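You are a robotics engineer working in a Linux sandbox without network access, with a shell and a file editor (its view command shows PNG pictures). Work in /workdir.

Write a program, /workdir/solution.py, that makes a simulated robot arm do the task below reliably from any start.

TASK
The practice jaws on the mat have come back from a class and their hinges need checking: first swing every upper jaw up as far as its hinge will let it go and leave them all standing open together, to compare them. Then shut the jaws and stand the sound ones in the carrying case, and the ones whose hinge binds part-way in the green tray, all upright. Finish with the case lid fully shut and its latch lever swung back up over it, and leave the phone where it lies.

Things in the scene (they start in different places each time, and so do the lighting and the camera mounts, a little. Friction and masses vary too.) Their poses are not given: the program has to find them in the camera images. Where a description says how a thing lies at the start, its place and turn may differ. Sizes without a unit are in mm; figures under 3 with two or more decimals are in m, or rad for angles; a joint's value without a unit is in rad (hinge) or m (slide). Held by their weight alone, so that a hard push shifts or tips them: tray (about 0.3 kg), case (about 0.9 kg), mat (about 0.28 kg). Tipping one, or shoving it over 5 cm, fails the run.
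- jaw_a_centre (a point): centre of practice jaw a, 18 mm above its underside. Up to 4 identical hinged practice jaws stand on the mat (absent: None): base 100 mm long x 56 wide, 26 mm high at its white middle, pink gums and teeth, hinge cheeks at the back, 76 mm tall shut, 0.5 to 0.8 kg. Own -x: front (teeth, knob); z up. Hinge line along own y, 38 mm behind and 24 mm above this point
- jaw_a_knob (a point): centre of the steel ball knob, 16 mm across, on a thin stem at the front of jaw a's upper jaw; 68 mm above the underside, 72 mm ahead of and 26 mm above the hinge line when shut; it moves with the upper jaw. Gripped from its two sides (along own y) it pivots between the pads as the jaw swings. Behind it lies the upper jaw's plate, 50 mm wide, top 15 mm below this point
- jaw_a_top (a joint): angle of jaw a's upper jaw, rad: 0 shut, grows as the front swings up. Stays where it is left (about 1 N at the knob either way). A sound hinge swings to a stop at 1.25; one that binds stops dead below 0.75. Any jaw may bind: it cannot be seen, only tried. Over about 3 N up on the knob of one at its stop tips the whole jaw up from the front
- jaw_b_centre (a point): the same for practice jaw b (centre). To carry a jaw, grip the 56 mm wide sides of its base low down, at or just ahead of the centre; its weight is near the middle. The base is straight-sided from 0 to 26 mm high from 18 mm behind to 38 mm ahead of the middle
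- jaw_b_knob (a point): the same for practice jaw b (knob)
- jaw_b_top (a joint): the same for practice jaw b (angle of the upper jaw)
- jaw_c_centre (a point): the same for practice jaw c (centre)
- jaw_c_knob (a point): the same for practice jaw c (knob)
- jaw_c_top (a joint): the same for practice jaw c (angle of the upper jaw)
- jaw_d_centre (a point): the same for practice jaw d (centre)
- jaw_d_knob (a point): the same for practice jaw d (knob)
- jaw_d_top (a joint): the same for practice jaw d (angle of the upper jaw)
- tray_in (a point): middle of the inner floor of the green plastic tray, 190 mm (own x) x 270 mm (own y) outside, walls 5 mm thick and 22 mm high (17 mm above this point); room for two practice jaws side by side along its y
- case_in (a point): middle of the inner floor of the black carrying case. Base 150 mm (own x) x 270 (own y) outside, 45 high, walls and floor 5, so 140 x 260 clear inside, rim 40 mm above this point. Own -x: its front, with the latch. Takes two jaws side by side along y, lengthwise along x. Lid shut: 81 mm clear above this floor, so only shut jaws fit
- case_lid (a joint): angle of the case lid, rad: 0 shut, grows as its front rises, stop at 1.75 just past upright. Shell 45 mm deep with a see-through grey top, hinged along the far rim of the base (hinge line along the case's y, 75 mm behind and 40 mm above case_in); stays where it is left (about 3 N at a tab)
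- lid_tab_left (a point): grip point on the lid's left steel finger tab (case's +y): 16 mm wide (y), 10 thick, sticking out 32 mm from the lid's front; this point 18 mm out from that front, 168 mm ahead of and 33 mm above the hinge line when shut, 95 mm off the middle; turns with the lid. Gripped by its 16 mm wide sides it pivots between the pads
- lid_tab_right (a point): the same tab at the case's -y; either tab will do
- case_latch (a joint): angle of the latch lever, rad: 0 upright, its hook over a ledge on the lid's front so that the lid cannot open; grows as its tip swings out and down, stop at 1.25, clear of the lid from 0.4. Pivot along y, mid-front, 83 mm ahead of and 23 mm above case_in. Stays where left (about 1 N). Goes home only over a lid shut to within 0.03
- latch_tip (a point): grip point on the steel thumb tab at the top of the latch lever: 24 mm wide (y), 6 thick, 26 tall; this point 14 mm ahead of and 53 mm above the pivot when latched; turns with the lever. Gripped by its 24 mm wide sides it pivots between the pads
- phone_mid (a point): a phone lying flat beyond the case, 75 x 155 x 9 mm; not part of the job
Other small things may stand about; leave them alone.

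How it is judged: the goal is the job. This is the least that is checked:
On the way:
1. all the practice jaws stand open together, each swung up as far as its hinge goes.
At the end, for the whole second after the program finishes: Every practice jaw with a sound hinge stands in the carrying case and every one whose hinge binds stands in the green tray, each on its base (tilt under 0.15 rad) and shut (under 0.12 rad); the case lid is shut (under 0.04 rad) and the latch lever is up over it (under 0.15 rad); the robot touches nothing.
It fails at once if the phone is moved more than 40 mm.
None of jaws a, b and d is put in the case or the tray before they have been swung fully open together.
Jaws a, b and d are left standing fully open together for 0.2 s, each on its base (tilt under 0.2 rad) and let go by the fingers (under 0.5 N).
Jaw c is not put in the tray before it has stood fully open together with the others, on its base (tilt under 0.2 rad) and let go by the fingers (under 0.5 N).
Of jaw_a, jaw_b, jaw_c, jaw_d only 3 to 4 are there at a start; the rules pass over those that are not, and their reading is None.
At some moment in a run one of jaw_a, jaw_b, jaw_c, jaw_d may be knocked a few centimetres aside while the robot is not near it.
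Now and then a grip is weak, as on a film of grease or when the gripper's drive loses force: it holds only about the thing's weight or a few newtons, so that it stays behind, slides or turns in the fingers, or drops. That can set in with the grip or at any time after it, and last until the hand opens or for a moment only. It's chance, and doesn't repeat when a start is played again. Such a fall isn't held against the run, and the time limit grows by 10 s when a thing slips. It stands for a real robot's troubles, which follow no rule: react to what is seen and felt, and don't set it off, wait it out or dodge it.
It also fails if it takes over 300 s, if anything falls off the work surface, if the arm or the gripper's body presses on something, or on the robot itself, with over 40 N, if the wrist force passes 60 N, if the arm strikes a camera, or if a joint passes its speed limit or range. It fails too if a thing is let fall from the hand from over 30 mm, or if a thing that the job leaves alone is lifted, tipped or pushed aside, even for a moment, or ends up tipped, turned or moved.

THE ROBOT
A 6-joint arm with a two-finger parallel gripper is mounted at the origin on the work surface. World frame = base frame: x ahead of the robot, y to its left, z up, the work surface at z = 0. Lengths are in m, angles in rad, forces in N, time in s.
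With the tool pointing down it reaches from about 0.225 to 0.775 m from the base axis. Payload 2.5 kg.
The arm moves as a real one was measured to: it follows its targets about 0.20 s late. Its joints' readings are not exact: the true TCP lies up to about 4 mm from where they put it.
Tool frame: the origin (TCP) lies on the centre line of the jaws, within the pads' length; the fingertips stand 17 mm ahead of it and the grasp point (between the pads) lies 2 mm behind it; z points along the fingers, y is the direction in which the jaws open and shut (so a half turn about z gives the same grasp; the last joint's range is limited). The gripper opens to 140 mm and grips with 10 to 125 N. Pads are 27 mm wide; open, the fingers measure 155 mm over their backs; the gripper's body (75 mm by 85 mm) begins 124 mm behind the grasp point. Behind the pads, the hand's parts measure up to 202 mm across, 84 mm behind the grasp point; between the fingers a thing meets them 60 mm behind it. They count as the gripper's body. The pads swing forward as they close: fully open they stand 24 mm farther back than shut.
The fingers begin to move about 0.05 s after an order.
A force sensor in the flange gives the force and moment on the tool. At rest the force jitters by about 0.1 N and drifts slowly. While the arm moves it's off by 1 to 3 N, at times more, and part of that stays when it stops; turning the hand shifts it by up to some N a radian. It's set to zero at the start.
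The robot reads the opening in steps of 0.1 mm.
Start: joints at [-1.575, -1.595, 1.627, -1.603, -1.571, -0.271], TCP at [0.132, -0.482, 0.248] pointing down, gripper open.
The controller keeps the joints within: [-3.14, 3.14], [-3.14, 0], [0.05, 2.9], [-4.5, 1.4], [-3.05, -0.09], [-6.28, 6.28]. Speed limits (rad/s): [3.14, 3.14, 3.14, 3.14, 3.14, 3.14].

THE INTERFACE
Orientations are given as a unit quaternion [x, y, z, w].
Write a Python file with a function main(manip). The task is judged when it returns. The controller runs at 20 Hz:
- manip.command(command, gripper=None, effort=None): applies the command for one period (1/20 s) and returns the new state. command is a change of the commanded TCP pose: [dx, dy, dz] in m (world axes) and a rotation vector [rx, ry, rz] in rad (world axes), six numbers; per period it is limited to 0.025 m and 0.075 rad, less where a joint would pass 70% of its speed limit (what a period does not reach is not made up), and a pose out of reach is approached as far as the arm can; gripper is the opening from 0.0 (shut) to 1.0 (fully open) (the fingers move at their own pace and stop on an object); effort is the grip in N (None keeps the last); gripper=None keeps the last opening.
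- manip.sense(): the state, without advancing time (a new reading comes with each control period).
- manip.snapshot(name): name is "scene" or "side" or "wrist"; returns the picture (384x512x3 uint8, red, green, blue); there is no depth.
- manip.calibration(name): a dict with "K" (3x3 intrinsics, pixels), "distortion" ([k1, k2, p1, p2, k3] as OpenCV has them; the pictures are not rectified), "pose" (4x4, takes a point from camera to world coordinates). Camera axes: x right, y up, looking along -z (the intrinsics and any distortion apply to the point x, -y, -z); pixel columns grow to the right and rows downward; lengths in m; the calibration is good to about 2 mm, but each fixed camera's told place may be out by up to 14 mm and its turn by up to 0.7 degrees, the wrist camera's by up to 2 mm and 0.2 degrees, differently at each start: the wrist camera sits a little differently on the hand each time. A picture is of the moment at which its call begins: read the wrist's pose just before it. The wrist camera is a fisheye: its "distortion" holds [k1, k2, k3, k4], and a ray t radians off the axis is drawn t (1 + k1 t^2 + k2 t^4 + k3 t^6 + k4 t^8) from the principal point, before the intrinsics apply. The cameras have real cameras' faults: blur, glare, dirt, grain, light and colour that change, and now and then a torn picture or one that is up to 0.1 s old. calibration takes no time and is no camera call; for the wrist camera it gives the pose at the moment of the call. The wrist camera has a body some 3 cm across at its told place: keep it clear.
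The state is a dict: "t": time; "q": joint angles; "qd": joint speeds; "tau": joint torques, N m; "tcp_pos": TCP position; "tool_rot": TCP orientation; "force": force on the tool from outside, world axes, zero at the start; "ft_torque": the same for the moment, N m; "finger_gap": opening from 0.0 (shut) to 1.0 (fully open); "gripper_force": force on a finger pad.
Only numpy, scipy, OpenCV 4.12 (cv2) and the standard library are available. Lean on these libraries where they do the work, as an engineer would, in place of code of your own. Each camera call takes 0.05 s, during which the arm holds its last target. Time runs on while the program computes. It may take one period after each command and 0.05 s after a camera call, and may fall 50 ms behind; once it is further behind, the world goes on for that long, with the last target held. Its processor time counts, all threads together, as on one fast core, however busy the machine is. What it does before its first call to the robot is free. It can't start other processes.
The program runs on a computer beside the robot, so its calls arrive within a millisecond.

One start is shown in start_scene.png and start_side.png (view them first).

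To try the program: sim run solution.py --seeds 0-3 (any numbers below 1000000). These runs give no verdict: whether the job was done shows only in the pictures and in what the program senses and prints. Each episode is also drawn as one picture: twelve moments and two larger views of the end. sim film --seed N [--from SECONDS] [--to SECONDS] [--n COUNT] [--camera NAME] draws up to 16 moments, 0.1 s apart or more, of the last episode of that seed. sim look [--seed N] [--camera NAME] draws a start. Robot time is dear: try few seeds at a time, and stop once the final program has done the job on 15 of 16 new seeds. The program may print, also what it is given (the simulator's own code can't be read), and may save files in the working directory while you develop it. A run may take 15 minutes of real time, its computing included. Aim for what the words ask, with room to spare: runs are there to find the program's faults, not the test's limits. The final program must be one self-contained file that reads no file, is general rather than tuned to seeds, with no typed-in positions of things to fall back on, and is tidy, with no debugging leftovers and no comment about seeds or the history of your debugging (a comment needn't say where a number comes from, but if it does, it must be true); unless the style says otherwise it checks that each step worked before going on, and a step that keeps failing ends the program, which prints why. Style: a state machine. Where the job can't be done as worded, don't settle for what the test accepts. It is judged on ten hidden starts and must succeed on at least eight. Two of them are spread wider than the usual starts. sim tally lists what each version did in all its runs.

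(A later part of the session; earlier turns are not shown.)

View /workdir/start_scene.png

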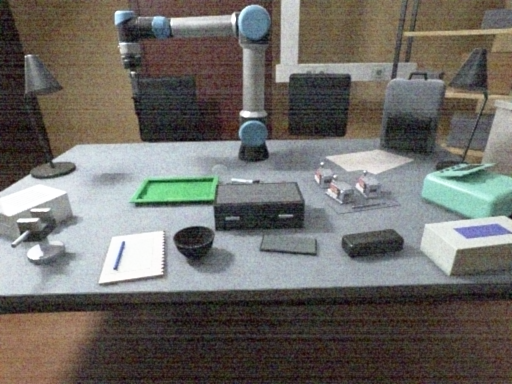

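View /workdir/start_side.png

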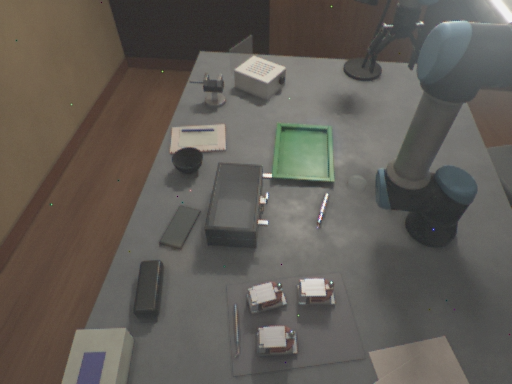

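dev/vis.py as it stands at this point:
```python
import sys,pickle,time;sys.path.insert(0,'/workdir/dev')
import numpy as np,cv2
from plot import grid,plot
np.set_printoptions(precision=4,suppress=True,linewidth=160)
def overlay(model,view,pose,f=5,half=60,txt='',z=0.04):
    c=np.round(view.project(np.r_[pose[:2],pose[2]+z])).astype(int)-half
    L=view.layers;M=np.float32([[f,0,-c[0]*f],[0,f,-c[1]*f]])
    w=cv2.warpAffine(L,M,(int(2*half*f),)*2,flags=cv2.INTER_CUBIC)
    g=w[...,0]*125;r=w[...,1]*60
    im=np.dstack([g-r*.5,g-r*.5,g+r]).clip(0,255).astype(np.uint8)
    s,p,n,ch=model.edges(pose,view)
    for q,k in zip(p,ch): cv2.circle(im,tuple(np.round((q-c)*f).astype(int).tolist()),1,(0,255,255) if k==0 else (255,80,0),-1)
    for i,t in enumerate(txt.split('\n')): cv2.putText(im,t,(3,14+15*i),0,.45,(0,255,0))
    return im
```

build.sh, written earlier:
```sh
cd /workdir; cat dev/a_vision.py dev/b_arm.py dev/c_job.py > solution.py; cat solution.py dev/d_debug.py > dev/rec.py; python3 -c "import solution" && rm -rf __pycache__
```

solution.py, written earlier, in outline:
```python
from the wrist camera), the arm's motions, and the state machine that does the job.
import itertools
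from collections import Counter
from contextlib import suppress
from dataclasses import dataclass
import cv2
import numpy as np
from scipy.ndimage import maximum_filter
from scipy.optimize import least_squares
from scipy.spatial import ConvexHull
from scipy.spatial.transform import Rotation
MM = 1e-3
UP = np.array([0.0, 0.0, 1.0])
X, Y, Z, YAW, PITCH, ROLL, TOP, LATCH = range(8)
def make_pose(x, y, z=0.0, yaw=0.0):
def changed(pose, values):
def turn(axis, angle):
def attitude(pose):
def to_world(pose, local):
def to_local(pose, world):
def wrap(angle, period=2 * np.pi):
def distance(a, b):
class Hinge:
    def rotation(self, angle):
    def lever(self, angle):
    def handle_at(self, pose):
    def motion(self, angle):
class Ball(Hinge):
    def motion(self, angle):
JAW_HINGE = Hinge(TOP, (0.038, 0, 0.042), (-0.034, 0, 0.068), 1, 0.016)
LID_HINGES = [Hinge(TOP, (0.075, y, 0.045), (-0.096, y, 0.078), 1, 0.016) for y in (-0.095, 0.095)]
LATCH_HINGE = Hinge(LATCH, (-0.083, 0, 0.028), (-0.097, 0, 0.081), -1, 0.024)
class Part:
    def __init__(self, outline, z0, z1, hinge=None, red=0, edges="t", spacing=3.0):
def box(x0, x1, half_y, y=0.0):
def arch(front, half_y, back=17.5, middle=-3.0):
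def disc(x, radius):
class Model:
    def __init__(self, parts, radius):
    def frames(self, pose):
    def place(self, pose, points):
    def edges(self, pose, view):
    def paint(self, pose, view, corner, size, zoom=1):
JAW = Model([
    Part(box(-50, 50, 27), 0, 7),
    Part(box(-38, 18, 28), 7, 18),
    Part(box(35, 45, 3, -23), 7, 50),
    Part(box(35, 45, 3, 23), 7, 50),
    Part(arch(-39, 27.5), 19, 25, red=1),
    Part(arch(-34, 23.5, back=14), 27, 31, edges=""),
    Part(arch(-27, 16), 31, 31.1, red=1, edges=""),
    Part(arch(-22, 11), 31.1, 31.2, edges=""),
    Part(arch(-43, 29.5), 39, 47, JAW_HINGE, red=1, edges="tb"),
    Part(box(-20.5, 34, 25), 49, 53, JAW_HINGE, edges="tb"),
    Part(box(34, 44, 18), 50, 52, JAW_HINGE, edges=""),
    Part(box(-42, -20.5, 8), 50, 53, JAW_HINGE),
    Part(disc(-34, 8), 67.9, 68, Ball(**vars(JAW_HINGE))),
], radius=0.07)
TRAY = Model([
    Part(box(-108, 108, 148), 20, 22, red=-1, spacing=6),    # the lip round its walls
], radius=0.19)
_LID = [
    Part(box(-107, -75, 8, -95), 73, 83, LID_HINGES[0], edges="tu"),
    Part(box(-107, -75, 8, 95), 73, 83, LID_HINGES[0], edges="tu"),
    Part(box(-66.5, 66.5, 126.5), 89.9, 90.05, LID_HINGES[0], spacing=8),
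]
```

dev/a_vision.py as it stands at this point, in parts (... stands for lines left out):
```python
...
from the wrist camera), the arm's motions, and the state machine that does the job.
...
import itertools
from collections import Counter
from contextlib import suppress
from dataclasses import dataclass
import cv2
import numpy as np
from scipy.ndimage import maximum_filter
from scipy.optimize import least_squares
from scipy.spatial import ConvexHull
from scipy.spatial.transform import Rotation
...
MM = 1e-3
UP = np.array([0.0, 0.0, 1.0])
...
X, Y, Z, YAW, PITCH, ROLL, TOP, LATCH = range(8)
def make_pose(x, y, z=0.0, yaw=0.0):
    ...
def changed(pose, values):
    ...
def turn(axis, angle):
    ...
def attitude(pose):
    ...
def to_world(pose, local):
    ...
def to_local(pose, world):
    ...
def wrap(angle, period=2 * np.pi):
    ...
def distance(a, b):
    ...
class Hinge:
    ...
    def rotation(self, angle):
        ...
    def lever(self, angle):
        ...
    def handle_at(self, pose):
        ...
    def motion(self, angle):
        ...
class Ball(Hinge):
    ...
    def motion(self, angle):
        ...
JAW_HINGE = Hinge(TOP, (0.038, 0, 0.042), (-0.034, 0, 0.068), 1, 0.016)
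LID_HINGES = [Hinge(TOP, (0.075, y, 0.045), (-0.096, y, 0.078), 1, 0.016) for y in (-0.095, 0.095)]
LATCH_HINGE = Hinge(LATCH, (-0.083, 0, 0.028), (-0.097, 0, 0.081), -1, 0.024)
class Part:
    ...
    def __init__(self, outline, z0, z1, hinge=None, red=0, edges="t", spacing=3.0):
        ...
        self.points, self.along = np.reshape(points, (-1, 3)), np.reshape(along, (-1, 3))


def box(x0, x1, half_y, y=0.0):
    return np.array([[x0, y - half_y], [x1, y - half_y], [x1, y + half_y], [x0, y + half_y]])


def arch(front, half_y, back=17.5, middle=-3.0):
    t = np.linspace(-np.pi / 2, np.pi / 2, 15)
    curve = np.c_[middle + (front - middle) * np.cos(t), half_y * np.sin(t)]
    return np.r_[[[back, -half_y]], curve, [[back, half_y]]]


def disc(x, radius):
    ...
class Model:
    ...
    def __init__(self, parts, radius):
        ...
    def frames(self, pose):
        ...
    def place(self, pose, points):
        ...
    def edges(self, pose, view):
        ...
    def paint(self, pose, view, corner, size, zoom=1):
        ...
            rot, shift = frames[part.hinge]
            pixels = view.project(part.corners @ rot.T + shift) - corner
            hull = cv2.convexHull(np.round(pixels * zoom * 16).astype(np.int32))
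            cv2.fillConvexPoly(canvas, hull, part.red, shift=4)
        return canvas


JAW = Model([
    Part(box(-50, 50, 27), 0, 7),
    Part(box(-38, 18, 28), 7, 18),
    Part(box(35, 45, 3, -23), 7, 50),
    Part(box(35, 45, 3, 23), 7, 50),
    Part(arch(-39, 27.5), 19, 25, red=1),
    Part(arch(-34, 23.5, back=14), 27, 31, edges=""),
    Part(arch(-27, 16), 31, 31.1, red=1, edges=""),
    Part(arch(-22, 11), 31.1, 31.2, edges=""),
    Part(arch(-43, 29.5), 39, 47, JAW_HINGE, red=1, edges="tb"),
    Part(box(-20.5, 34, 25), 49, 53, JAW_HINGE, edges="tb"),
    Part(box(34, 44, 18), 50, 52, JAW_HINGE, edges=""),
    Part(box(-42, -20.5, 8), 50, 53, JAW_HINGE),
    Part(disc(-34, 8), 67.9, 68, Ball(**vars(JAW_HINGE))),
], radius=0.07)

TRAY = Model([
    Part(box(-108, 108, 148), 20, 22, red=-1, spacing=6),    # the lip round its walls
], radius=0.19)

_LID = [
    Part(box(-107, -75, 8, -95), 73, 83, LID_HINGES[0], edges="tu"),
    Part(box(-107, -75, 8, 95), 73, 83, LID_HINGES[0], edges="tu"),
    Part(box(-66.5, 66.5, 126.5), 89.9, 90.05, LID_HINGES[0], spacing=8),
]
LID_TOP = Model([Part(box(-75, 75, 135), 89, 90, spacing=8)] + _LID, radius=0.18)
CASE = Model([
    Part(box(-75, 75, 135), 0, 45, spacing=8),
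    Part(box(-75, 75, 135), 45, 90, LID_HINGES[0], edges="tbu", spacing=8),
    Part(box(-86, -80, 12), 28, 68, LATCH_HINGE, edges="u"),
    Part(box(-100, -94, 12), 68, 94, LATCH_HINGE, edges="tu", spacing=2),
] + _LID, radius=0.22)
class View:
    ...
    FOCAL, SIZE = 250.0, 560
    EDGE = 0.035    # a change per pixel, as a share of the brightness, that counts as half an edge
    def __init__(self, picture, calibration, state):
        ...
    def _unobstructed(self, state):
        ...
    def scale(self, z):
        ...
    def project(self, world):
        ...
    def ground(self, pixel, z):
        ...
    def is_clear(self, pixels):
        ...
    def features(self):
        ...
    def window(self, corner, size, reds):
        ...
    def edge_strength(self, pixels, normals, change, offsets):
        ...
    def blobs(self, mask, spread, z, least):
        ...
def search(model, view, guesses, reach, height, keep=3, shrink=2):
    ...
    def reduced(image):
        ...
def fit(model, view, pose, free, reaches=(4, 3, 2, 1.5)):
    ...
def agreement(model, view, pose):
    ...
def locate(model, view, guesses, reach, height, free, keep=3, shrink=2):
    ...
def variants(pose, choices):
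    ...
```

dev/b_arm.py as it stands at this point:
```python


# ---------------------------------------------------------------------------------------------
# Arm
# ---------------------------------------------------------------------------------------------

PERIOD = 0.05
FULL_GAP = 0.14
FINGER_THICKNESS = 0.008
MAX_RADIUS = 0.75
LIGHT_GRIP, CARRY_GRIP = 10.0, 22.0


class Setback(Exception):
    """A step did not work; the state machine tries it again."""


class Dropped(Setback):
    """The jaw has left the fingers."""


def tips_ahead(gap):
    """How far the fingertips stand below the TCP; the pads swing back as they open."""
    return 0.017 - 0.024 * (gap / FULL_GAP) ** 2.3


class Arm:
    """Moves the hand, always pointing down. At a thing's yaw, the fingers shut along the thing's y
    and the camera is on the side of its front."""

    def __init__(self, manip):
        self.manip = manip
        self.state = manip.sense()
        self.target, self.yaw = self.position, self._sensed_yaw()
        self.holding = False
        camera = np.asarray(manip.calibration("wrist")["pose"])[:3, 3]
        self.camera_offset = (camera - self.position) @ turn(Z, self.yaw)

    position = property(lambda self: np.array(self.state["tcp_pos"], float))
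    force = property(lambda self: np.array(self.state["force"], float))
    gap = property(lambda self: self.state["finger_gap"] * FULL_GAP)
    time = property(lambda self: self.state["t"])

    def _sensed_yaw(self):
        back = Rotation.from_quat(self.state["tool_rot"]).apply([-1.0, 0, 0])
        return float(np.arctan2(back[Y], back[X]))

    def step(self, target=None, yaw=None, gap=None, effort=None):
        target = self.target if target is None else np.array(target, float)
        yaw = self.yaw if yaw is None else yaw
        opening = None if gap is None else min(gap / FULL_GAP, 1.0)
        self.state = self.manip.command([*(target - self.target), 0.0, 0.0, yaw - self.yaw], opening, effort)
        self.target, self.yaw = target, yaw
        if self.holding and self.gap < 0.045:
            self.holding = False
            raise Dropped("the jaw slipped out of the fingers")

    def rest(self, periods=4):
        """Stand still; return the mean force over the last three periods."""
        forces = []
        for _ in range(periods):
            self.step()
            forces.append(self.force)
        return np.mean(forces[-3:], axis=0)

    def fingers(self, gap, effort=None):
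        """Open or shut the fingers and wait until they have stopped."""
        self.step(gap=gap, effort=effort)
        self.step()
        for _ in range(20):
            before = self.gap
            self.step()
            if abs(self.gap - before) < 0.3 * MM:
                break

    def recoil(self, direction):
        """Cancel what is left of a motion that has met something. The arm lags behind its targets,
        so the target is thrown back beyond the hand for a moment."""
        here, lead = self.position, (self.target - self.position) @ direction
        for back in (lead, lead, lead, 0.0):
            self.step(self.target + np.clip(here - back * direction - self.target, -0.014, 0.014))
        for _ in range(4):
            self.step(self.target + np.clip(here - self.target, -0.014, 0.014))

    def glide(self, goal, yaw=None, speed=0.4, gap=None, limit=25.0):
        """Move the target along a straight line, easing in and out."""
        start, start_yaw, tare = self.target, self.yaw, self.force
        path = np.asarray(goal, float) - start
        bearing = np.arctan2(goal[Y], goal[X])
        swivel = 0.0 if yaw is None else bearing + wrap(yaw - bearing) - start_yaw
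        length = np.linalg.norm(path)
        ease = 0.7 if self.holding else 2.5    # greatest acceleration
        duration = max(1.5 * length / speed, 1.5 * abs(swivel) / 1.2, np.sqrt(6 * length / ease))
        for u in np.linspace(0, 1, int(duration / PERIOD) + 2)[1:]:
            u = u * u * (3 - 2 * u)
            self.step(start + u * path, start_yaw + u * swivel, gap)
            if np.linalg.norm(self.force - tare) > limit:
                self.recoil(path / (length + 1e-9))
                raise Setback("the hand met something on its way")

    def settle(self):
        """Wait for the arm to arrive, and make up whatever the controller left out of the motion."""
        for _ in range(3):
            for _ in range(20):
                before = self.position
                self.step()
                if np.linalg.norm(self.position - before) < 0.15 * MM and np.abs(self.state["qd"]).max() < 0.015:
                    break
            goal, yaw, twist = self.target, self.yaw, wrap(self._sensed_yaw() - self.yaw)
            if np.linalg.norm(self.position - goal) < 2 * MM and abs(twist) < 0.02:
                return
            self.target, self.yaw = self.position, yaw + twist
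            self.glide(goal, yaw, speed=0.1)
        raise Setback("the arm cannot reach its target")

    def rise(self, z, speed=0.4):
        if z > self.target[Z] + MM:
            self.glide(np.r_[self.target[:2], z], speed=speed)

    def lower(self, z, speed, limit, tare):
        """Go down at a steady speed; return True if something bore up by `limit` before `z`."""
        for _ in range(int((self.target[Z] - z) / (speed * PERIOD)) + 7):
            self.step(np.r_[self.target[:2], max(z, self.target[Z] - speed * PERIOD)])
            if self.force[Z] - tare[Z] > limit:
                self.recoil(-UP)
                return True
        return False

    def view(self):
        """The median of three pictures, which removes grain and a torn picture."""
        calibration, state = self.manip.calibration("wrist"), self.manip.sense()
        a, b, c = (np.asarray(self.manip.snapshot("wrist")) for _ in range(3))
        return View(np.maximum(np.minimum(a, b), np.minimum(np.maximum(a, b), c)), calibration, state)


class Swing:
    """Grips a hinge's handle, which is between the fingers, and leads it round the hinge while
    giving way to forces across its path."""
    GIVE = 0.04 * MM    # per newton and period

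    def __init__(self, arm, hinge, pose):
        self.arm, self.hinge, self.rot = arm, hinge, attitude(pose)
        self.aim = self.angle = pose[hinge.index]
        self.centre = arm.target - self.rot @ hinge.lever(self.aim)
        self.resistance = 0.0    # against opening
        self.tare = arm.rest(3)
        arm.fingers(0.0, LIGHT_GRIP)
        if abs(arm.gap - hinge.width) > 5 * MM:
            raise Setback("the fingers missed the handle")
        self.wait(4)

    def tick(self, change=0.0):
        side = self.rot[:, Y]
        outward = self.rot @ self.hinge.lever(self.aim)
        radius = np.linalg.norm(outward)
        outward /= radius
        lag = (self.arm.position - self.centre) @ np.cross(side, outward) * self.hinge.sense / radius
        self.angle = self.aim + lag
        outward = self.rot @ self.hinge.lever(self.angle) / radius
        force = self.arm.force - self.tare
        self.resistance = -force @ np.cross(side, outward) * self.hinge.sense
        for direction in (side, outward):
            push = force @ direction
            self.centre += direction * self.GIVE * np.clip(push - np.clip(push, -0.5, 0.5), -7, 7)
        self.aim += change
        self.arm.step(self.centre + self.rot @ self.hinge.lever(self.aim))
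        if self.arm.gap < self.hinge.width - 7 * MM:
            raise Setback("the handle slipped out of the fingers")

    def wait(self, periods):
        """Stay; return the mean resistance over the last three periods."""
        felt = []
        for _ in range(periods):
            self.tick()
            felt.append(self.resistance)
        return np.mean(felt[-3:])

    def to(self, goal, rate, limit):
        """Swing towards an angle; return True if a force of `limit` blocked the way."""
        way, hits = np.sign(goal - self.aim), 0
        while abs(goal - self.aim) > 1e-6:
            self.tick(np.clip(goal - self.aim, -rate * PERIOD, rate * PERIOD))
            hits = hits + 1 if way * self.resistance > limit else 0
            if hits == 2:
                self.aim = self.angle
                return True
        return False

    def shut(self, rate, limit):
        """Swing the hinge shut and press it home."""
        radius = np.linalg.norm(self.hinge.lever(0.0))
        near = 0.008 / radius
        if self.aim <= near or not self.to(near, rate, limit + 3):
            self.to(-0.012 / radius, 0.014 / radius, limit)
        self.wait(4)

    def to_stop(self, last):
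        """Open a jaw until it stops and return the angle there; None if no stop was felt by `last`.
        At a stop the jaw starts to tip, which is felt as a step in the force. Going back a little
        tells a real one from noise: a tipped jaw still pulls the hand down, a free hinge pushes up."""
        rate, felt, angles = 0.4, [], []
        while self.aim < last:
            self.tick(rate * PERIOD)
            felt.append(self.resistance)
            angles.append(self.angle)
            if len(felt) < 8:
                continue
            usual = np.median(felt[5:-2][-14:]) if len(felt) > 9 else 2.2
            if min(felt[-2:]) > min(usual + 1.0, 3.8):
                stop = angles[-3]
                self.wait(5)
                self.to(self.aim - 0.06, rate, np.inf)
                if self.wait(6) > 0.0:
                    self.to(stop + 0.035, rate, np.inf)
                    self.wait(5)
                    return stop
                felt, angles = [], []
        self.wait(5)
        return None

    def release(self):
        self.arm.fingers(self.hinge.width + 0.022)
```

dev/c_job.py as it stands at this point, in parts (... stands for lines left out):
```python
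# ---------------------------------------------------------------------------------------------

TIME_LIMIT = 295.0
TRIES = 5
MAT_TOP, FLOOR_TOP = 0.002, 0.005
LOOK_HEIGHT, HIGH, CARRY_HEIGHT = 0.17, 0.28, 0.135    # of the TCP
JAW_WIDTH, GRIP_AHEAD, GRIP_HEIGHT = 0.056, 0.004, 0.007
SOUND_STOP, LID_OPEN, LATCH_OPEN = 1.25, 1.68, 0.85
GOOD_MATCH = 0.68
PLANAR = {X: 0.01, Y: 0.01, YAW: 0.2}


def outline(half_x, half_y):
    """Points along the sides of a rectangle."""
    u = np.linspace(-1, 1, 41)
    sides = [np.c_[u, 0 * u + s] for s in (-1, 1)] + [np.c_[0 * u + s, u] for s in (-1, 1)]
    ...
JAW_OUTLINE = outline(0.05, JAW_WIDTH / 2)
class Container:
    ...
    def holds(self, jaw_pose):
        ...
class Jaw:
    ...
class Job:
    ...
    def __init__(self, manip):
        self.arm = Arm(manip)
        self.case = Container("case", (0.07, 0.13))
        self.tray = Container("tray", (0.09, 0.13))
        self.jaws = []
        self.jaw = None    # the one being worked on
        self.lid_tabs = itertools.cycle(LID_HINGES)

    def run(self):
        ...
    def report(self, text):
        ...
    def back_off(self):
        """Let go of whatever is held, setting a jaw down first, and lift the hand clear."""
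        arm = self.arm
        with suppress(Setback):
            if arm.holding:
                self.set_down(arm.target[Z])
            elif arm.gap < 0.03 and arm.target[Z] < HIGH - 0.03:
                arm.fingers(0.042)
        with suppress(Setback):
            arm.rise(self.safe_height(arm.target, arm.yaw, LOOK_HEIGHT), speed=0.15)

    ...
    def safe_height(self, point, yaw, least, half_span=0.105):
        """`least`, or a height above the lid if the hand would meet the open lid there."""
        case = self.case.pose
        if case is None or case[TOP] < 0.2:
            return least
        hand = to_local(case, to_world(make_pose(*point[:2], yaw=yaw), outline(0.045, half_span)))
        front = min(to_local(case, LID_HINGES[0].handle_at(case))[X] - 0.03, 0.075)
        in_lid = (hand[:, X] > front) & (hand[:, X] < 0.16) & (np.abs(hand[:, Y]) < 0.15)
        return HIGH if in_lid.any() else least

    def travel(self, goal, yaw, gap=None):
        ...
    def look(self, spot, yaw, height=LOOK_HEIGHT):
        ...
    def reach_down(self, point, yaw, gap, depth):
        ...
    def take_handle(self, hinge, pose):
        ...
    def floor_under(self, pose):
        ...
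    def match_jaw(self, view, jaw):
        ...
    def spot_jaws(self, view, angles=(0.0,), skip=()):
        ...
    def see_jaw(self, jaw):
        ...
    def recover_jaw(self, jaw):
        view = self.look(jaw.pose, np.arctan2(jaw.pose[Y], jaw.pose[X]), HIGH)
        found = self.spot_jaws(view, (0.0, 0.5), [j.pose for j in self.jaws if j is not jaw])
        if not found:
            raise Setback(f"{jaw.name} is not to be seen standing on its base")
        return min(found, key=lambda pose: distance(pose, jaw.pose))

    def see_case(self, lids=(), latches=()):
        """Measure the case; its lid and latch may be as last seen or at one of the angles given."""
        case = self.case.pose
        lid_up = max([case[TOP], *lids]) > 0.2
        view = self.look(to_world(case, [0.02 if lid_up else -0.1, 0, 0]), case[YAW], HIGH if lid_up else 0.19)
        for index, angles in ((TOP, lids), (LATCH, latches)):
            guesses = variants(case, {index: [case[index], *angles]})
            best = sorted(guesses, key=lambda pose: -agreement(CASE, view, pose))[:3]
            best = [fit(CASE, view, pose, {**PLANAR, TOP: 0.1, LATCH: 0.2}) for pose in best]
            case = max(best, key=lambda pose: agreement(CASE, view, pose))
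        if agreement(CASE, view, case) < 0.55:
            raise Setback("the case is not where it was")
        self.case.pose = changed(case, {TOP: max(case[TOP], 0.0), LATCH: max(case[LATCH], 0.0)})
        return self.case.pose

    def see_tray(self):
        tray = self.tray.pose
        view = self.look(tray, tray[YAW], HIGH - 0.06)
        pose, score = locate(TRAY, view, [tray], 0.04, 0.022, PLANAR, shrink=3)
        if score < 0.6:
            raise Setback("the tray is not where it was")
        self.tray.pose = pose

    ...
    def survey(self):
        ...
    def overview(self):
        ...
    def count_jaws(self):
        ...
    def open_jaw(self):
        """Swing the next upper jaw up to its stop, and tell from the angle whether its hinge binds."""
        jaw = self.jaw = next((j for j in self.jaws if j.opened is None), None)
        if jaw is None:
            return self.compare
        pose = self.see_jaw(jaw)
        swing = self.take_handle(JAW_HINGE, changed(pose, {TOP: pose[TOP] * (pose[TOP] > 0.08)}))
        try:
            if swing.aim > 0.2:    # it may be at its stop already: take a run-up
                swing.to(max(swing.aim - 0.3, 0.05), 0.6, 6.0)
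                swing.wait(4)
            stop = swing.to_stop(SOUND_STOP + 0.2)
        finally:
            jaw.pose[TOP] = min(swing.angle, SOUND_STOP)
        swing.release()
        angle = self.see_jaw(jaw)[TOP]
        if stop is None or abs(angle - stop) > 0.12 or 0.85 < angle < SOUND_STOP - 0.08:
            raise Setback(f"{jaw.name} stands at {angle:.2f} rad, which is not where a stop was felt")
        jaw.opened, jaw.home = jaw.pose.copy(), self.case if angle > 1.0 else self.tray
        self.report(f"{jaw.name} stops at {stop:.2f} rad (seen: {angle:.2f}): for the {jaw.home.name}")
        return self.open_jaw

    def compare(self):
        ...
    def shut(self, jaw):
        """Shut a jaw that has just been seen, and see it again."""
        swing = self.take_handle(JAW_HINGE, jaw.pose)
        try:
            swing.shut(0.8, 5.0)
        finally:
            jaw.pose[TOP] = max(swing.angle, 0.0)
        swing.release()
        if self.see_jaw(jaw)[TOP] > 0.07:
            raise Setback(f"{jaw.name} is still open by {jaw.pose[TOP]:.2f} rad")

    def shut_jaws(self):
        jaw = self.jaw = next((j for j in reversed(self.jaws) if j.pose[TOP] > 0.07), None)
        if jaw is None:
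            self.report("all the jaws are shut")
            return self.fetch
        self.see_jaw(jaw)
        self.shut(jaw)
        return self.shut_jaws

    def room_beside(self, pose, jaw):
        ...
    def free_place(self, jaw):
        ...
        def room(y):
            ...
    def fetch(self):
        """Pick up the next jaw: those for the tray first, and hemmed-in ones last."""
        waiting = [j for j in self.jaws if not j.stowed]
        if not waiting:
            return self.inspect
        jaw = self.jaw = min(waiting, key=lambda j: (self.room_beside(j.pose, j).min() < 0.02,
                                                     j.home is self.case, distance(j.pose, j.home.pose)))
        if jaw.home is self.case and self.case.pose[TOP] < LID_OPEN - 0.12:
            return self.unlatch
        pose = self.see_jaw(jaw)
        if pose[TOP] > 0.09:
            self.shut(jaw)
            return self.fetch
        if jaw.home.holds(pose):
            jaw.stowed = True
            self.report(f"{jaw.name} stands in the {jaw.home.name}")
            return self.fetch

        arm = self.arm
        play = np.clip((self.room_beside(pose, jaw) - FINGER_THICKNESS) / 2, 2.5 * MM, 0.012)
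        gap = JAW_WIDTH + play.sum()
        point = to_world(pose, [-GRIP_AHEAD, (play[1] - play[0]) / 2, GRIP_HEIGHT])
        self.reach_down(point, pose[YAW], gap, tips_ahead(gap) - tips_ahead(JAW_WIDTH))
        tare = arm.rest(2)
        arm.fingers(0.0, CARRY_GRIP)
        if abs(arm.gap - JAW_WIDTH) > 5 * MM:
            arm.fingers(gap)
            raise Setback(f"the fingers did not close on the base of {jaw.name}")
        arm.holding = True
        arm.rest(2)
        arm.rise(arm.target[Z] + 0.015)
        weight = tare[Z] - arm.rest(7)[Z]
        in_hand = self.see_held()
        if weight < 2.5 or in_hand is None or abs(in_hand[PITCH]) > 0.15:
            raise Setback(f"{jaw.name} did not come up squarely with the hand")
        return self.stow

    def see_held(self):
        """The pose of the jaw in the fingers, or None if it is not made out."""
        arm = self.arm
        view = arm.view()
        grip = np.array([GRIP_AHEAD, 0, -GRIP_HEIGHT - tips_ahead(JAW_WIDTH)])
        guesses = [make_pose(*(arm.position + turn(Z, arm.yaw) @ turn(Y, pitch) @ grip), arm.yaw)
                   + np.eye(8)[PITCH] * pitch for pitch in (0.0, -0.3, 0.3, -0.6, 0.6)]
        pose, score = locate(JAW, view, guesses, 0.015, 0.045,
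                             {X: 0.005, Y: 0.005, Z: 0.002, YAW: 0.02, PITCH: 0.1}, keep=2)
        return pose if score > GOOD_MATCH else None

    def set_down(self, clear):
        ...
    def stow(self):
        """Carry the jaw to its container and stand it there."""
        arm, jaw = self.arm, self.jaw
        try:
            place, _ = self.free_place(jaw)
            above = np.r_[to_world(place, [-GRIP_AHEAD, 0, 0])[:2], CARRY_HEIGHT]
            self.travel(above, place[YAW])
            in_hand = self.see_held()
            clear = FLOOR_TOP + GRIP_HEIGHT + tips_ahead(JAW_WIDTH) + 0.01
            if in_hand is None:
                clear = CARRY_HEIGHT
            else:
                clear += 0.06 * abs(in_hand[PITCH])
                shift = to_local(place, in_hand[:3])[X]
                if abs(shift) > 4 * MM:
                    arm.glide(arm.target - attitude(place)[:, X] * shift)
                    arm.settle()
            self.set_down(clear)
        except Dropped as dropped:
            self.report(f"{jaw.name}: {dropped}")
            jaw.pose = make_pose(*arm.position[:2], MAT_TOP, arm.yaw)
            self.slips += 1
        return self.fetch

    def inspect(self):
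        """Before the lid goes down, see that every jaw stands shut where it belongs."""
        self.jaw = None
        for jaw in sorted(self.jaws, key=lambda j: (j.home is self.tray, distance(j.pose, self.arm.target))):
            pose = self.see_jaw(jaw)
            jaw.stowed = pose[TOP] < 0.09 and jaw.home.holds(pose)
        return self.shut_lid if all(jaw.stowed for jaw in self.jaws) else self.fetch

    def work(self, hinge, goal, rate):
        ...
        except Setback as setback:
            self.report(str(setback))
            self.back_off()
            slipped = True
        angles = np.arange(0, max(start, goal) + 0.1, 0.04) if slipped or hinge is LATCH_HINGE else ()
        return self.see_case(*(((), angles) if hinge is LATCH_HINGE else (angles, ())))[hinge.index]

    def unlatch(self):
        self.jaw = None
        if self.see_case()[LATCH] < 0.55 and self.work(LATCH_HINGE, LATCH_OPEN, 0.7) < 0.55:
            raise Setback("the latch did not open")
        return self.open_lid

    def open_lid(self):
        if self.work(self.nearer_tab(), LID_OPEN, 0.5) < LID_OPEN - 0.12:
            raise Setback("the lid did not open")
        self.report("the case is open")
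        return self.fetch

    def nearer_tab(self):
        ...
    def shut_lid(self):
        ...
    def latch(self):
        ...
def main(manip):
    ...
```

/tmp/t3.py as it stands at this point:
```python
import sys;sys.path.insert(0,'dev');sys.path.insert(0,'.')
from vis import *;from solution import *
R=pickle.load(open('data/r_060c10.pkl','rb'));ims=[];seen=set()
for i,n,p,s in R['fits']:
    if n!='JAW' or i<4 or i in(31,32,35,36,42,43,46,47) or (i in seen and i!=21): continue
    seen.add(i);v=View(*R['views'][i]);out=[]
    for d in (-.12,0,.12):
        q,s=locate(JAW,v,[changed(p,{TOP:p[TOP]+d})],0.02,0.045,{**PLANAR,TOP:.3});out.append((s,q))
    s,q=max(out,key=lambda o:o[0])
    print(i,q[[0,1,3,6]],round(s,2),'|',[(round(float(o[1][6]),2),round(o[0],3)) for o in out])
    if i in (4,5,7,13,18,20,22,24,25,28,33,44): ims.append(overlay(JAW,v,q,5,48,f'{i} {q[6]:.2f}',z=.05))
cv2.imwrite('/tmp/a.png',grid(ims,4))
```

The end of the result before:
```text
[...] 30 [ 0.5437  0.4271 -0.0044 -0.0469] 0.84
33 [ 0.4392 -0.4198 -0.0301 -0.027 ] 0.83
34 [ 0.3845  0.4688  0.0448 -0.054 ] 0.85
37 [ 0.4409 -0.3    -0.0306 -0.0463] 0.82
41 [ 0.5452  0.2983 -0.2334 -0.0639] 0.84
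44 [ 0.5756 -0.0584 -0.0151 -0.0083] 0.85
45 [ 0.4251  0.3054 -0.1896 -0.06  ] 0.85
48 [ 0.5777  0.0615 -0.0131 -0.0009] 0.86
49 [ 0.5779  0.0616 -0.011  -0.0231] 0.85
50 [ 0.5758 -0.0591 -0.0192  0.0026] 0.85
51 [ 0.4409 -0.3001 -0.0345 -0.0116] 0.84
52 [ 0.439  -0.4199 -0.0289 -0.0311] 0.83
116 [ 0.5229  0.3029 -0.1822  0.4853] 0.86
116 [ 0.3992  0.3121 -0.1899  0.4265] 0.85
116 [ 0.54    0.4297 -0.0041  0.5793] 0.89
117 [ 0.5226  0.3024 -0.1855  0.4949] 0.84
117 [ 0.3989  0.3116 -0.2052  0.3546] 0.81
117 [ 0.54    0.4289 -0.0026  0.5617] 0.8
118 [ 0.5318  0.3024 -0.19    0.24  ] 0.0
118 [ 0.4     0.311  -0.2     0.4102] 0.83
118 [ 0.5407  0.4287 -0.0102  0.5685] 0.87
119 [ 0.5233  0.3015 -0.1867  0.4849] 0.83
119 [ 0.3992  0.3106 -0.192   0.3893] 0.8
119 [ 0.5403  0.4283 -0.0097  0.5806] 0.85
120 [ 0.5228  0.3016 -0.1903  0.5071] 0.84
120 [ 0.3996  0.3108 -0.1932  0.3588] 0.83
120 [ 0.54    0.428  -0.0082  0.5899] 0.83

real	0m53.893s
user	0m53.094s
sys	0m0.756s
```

```bash
cd /workdir; cat > dev/ed.py <<'E'
class F:
    def __init__(s,n): s.n='/workdir/dev/'+n; s.t=open(s.n).read()
    def rep(s,a,b):
        assert s.t.count(a)==1,(s.t.count(a),a); s.t=s.t.replace(a,b)
    def between(s,a,b,new):
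        i=s.t.index(a); j=s.t.index(b,i); s.t=s.t[:i]+new+s.t[j:]
    def save(s): open(s.n,'w').write(s.t)
E
python3 - <<'E'
import sys;sys.path.insert(0,'dev')
from ed import F
f=F('a_vision.py')
f.between("JAW = Model([","TRAY = Model",'''JAW = Model([
    Part(box(-50, 50, 27), 0, 7),                                          # foot
    Part(box(-38, 18, 28), 7, 18),                                         # white middle
    Part(box(35, 45, 3, -23), 7, 47),                                      # hinge cheeks
    Part(box(35, 45, 3, 23), 7, 47),
    Part(arch(-41, 29.5), 22, 28, red=1, edges="tb"),                      # lower gum
    Part(arch(-36, 24), 26.9, 27, edges=""),                               # its teeth
    Part(arch(-29, 16.5), 26.9, 27, red=1, edges=""),
    Part(arch(-24, 11), 26.9, 27, edges=""),
    Part(arch(-41.5, 29.5), 38.5, 44, JAW_HINGE, red=1, edges="tb"),       # upper gum
    Part(box(-19.5, 34, 25), 47, 53, JAW_HINGE, edges="tb"),               # plate
    Part(box(34, 44, 18), 50, 52, JAW_HINGE, edges=""),
    Part(box(-41.5, -19.5, 8), 47, 53, JAW_HINGE, edges="tb"),             # tongue
    Part(disc(-34, 8), 67.9, 68, Ball(**vars(JAW_HINGE))),                 # knob
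], radius=0.08)

''')
f.rep("back=17.5, middle=-3.0","back=19.0, middle=-4.5")
f.save()
f=F('b_arm.py')
f.between("    def to(self, goal, rate, limit):","    def release",'''    def to(self, goal, rate, limit=np.inf):
        """Swing towards an angle; return True if a force of `limit` blocked the way."""
        way = np.sign(goal - self.aim)
        while abs(goal - self.aim) > 1e-6:
            self.tick(np.clip(goal - self.aim, -rate * PERIOD, rate * PERIOD))
            if way * self.resistance > limit:
                self.aim = self.angle
                return True
        return False

    def until(self, test, goal, rate):
        """Swing towards an angle until the last two resistances pass a test; return the angle at
        which they began to, or None."""
        first = None
        while abs(goal - self.aim) > 1e-6:
            self.tick(np.clip(goal - self.aim, -rate * PERIOD, rate * PERIOD))
            passed = test(self.resistance)
            if passed and first is not None:
                return first
            first = self.angle if passed else None
        return None

    def shut(self, rate, limit):
        """Swing the hinge shut and press it home."""
        radius = np.linalg.norm(self.hinge.lever(0.0))
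        near = 0.007 / radius
        if self.aim <= near or not self.to(near, rate, limit + 3):
            self.to(-0.015 / radius, 0.014 / radius, limit)
        self.wait(3)

    def to_stop(self):
        """Open a jaw as far as it goes and return the angle at which a stop was felt, or None.

        At a stop the whole jaw starts to tip, which is felt as a small step in the force. Going
        back tells a real one from noise: a tipped jaw pulls on the hand until it has landed, a free
        hinge pushes back at once. That is also tried, felt step or not, beyond the angles at which
        a hinge can bind. The jaw is left barely tipped, as a hard landing would jolt it shut a little."""
        felt = []

        def usual():
            return np.median(felt[4:-2][-14:]) if len(felt) > 8 else 2.2

        def stepped(resistance):
            felt.append(resistance)
            return len(felt) > 6 and resistance > min(usual() + 1.0, 3.8)

        def creep(goal):
            found = self.until(lambda resistance: resistance > usual() + 0.8, goal, 0.1)
            return found if self.wait(5) > usual() + 0.5 else None

        while self.aim < BINDING_STOP + 0.15:
            step = self.until(stepped, BINDING_STOP + 0.18, 0.4)
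            self.wait(4)
            farthest = self.angle
            landing = self.until(lambda resistance: resistance < 0.3, max(farthest - 0.6, 0.0), 0.25)
            if landing is None:
                return None
            tipped = farthest - landing > 0.08
            if step is not None or tipped:
                self.to(landing + 0.02, 0.3)
                if creep(landing + 0.1) is not None or tipped:
                    return landing if step is None else min(step, landing)
            self.to(max(farthest + 0.03, self.aim), 0.4)
            if step is None:
                break
        self.until(stepped, SOUND_STOP - 0.03, 0.45)
        self.to(max(SOUND_STOP - 0.03, self.aim), 0.3)
        return creep(SOUND_STOP + 0.11)

''')
f.rep("LIGHT_GRIP, CARRY_GRIP = 10.0, 22.0\n","LIGHT_GRIP, LANDING_GRIP, CARRY_GRIP = 10.0, 13.0, 25.0\nBINDING_STOP, SOUND_STOP = 0.75, 1.25    # a hinge that binds stops below the first\n")
f.save()
f=F('c_job.py')
f.rep("SOUND_STOP, LID_OPEN, LATCH_OPEN = 1.25, 1.68, 0.85","LID_OPEN, LATCH_OPEN = 1.72, 0.95")
f.between("            if swing.aim > 0.2:","        jaw.opened, jaw.home",'''            if swing.aim > 0.2:    # it may be at its stop already: take a run-up
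                swing.to(max(swing.aim - 0.3, 0.05), 0.6, 6.0)
                swing.wait(4)
            stop = swing.to_stop()
        finally:
            jaw.pose[TOP] = min(swing.angle, SOUND_STOP)
        swing.release()
        angle = self.see_jaw(jaw)[TOP]
        sound = angle > SOUND_STOP - (0.03 if stop is None else 0.05)
        binds = stop is not None and angle < BINDING_STOP + 0.08 and -0.06 < angle - stop < 0.12
        if not (sound or binds):
            raise Setback(f"{jaw.name} stands at {angle:.2f} rad, where no stop was felt")
''')
f.rep("self.case if angle > 1.0 else self.tray","self.case if sound else self.tray")
f.rep('stops at {stop:.2f} rad (seen: {angle:.2f}): for','stops at {angle:.2f} rad: for')
f.between("    def see_case(","    def see_tray",'''    def see_case(self, hinge=None, doubt=0.0):
        """Measure the case, the angle of one hinge being in doubt by up to so much."""
        case = self.case.pose
        lid_doubt = doubt if hinge in LID_HINGES else 0.0
        lid_up = case[TOP] + lid_doubt > 0.3
        view = self.look(to_world(case, [0.02 if lid_up else -0.03, 0, 0]), case[YAW], HIGH if lid_up else 0.2)
        guesses = [case]
        if hinge:
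            angles = case[hinge.index] + np.arange(-doubt, doubt + 0.01, 0.025)
            guesses = variants(case, {hinge.index: np.unique(angles.clip(0, 1.75))})
        guesses = sorted(guesses, key=lambda pose: -agreement(CASE, view, pose))[:3]
        case, score = locate(CASE, view, guesses, 0.015, 0.06, {**PLANAR, TOP: 0.05, LATCH: 0.2})
        if score < 0.55:
            raise Setback("the case is not where it was")
        self.case.pose = changed(case, {TOP: max(case[TOP], 0.0), LATCH: max(case[LATCH], 0.0)})
        return self.case.pose

''')
f.between("    def see_tray","    # States","")
f.between("        case = self.case.pose\n        start = case","    def unlatch",'''        case, doubt = self.case.pose, 0.2
        try:
            swing = self.take_handle(hinge, case)
            try:
                if goal == 0:
                    swing.shut(rate, 7.0)
                else:
                    swing.to(goal, rate, 12.0)
                    swing.wait(7)
            finally:
                case[hinge.index] = max(swing.angle, 0.0)
            swing.release()
        except Setback as setback:
            self.report(setback)
            self.back_off()
            doubt = 1.75
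        return self.see_case(hinge, doubt)[hinge.index]

''')
f.rep("jaw.home is self.case and self.case.pose[TOP] < LID_OPEN - 0.12","jaw.home is self.case and self.case.pose[TOP] < LID_OPEN - 0.15")
f.rep("LID_OPEN, 0.5) < LID_OPEN - 0.12","LID_OPEN, 0.5) < LID_OPEN - 0.15")
f.rep("        self.lid_tabs = itertools.cycle(LID_HINGES)\n","        self.slips = 0\n")
f.rep("    slips = 0\n\n","")
f.between("        guesses = [make_pose(*(arm.position","    def stow",'''        guesses = [changed(make_pose(*(arm.position - slid * UP + turn(Z, arm.yaw) @ turn(Y, pitch) @ grip), arm.yaw),
                           {PITCH: pitch}) for pitch in (0.0, -0.3, 0.3, -0.6, 0.6) for slid in (0.0, 0.015)]
        pose, score = locate(JAW, view, guesses, 0.015, 0.045, {X: 0.01, Y: 0.01, Z: 0.01, YAW: 0.02, PITCH: 0.1})
        return pose if score > GOOD_MATCH else None

    def sag(self, in_hand):
        """How much lower than it should the lowest point of the held jaw hangs."""
        return self.arm.position[Z] - HELD_HEIGHT - to_world(in_hand, JAW_OUTLINE)[:, Z].min()

    def set_down(self, floor, sag):
        """Lower the jaw until it stands, and let go. The grip is eased for the last stretch, so that
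        the jaw slides or rights itself in the fingers before the force grows. `sag` may be None: unknown."""
        arm = self.arm
        tare = arm.rest(2)
        if sag is not None and floor + HELD_HEIGHT + sag + 0.008 < arm.target[Z]:
            arm.glide(np.r_[arm.target[:2], floor + HELD_HEIGHT + sag + 0.008], speed=0.15, limit=9.0)
        arm.step(effort=LANDING_GRIP)
        arm.rest(3)
        landed = arm.lower(floor + HELD_HEIGHT + 0.008, 0.018, 10.0, tare)
        if not landed:
            arm.lower(floor + HELD_HEIGHT - 0.005, 0.009, 4.0, tare)
        arm.holding = False
        self.jaw.pose = make_pose(*arm.target[:2], floor, arm.yaw)
        room = self.room_beside(self.jaw.pose, self.jaw).min()
        arm.fingers(JAW_WIDTH + np.clip(room - FINGER_THICKNESS, 0.006, 0.02))

''')
f.rep("self.set_down(arm.target[Z])","self.set_down(MAT_TOP, None)")
f.rep("in_hand is None or abs(in_hand[PITCH]) > 0.15:","in_hand is None or self.sag(in_hand) > 0.009:")
f.between("            clear = FLOOR_TOP + GRIP","        except Dropped",'''            shift = 0.0 if in_hand is None else to_local(place, in_hand[:3])[X]
            if abs(shift) > 5 * MM:
                arm.glide(arm.target - attitude(place)[:, X] * shift)
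                arm.settle()
            self.set_down(FLOOR_TOP, None if in_hand is None else max(self.sag(in_hand), 0.0))
''')
f.rep("        grip = np.array([GRIP_AHEAD, 0, -GRIP_HEIGHT - tips_ahead(JAW_WIDTH)])","        grip = np.array([GRIP_AHEAD, 0, -HELD_HEIGHT])")
f.rep("LID_OPEN, LATCH_OPEN =","HELD_HEIGHT = GRIP_HEIGHT + tips_ahead(JAW_WIDTH)    # of the TCP above a held jaw's underside\nLID_OPEN, LATCH_OPEN =")
f.t=f.t.replace("[TOP] > 0.07","[TOP] > JAW_SHUT").replace("[TOP] > 0.09","[TOP] > JAW_SHUT").replace("[TOP] < 0.09","[TOP] <= JAW_SHUT")
f.rep("GOOD_MATCH = 0.68\n","JAW_SHUT = 0.06\nGOOD_MATCH = 0.68\n")
f.save()
E
sh dev/build.sh
cat > /tmp/t4.py <<'E'
import sys;sys.path.insert(0,'dev');sys.path.insert(0,'.')
from vis import *;from solution import *
R=pickle.load(open('data/r_060c10.pkl','rb'))
class A: pass
j=Job.__new__(Job);j.arm=A()
for i in (31,32,35,36,42,43,46,47):
    s=R['views'][i][2];j.arm.position=np.array(s['tcp_pos']);b=Rotation.from_quat(s['tool_rot']).apply([-1.,0,0]);j.arm.yaw=np.arctan2(b[1],b[0]);v=View(*R['views'][i]);j.arm.view=lambda:v
    t=time.process_time();p=j.see_held();print(i,p is not None and (to_local(p,j.arm.position),p[PITCH],j.sag(p),agreement(JAW,v,p)),time.process_time()-t)
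j.case=Container('c',(0,0));F={i:p for i,n,p,s in R['fits'] if n=='CASE'};ims=[]
for i,h,d in ((38,None,0),(39,LATCH_HINGE,1.75),(40,LID_HINGES[0],.2),(53,LID_HINGES[0],1.75),(54,LID_HINGES[0],1.75),(55,LATCH_HINGE,.2)):
    v=View(*R['views'][i]);j.look=lambda *a:v;j.case.pose=F[i];t=time.process_time();p=j.see_case(h,d);print(i,p,agreement(CASE,v,p),time.process_time()-t);ims.append(overlay(CASE,v,p,2,160))
cv2.imwrite('/tmp/a.png',grid(ims,3))
E
OMP_NUM_THREADS=1 python3 /tmp/t4.py;OMP_NUM_THREADS=1 python3 /tmp/t3.py | cut -d'|' -f1 | paste - - 
```

```text
31 (array([-0.0029,  0.001 ,  0.0206]), np.float64(-0.0011641850352686214), np.float64(-0.0004060365841316235), 0.838958368015033) 0.17747815700000003
32 (array([-0.003 ,  0.0006,  0.0242]), np.float64(5.9432664086978004e-05), np.float64(0.003087287767273905), 0.8000214269402611) 0.171931371
35 (array([-0.0029,  0.0009,  0.0189]), np.float64(-0.012949236898663763), np.float64(-0.0015952167635930534), 0.8408644404337869) 0.12692470500000008
36 (array([-0.0019,  0.0014,  0.0181]), np.float64(-0.0067430399255451285), np.float64(-0.0026757247597305883), 0.7902488733723105) 0.12499091200000012
42 (array([-0.0028,  0.0008,  0.0195]), np.float64(-0.03089868300779303), np.float64(-0.0001470589531942998), 0.8185559779570099) 0.131304659
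43 (array([-0.004 , -0.0001,  0.0251]), np.float64(-0.006350310521424761), np.float64(0.00427092112492336), 0.83517766652167) 0.12718932300000008
46 (array([-0.0034,  0.0005,  0.0228]), np.float64(-0.0076166065560680524), np.float64(0.0021126677186131936), 0.844476115931798) 0.12943244900000006
47 (array([-0.0035,  0.0002,  0.0228]), np.float64(-0.011321965761693597), np.float64(0.0022483024803455626), 0.8455474176298372) 0.12528197299999988
38 [ 0.5792  0.0056  0.     -0.0352  0.      0.      0.      0.0531] 0.6723237501382796 0.02969802999999982
39 [ 0.5791  0.0049  0.     -0.0253  0.      0.      0.      0.7226] 0.6770945311927444 0.140775039
40 [ 0.5783  0.0033  0.     -0.0153  0.      0.      1.6095  0.718 ] 0.8204056546914346 0.08516611499999982
53 [ 0.5782  0.0031  0.     -0.015   0.      0.      1.6096  0.7034] 0.8173981017178903 0.14405702700000012
54 [ 0.579   0.0031  0.     -0.0287  0.      0.      0.      0.7418] 0.6622031896182621 0.14316509200000027
55 [ 0.5805  0.0029  0.     -0.026   0.      0.      0.      0.0884] 0.6492695160806119 0.09370282399999974
4 [ 0.5406  0.4281 -0.0149 -0.0164] 0.85 	5 [ 0.544   0.427  -0.0038  0.6282] 0.84 
6 [ 0.5224  0.3022 -0.191  -0.0198] 0.84 	7 [ 0.5304  0.3001 -0.191   1.2299] 0.84 
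8 [ 0.5304  0.3001 -0.1862  1.2308] 0.84 	9 [ 0.5391  0.2982 -0.1776  1.2252] 0.84 
10 [ 0.5393  0.2981 -0.1754  1.2263] 0.84 	11 [ 0.5459  0.2983 -0.2466  1.2014] 0.84 
12 [ 0.3994  0.312  -0.2002 -0.0505] 0.85 	13 [ 0.4079  0.3092 -0.1891  1.2329] 0.85 
14 [ 0.408   0.3092 -0.1888  1.229 ] 0.85 	15 [ 0.417   0.3073 -0.1857  1.226 ] 0.84 
16 [ 0.4172  0.3073 -0.1872  1.2238] 0.85 	17 [ 0.4258  0.3052 -0.1891  1.1687] 0.85 
18 [ 0.3871  0.4698 -0.0029  0.0006] 0.84 	19 [ 0.3873  0.4699  0.0008 -0.0461] 0.85 
20 [0.3866 0.4692 0.0147 0.4576] 0.85 	21 [ 0.5438  0.4265 -0.0056  0.6348] 0.83 
21 [ 0.5468  0.2978 -0.2415  1.2001] 0.85 	21 [ 0.4264  0.3048 -0.1805  1.1729] 0.82 
21 [ 0.3865  0.4681 -0.0033  0.4132] 0.81 	22 [0.387  0.4692 0.0136 0.4671] 0.85 
23 [ 0.3846  0.4687  0.045  -0.0367] 0.85 	24 [ 0.4256  0.3052 -0.1927  1.1701] 0.84 
25 [ 0.4251  0.3054 -0.1894 -0.0171] 0.85 	26 [ 0.5458  0.2982 -0.2454  1.201 ] 0.83 
27 [ 0.5454  0.2981 -0.2287 -0.0359] 0.85 	28 [ 0.5439  0.4271 -0.0039  0.6333] 0.83 
29 [ 0.5443  0.427  -0.0048 -0.0676] 0.84 	30 [ 0.5439  0.4271 -0.0033 -0.0254] 0.84 
33 [ 0.4393 -0.4199 -0.0316 -0.0289] 0.83 	34 [ 0.3846  0.4688  0.0456 -0.043 ] 0.85 
37 [ 0.441  -0.3    -0.0301 -0.0425] 0.81 	41 [ 0.5453  0.2982 -0.235  -0.0487] 0.84 
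44 [ 0.5758 -0.0583 -0.0132 -0.0056] 0.85 	45 [ 0.4252  0.3054 -0.1909 -0.0469] 0.84 
48 [ 0.5778  0.0616 -0.0108  0.0044] 0.86 	49 [ 0.578   0.0616 -0.0103 -0.0159] 0.85 
50 [ 0.576  -0.0591 -0.0182  0.0003] 0.85 	51 [ 0.441  -0.3001 -0.0336 -0.0132] 0.83 
52 [ 0.4392 -0.4199 -0.0297 -0.0317] 0.83
```

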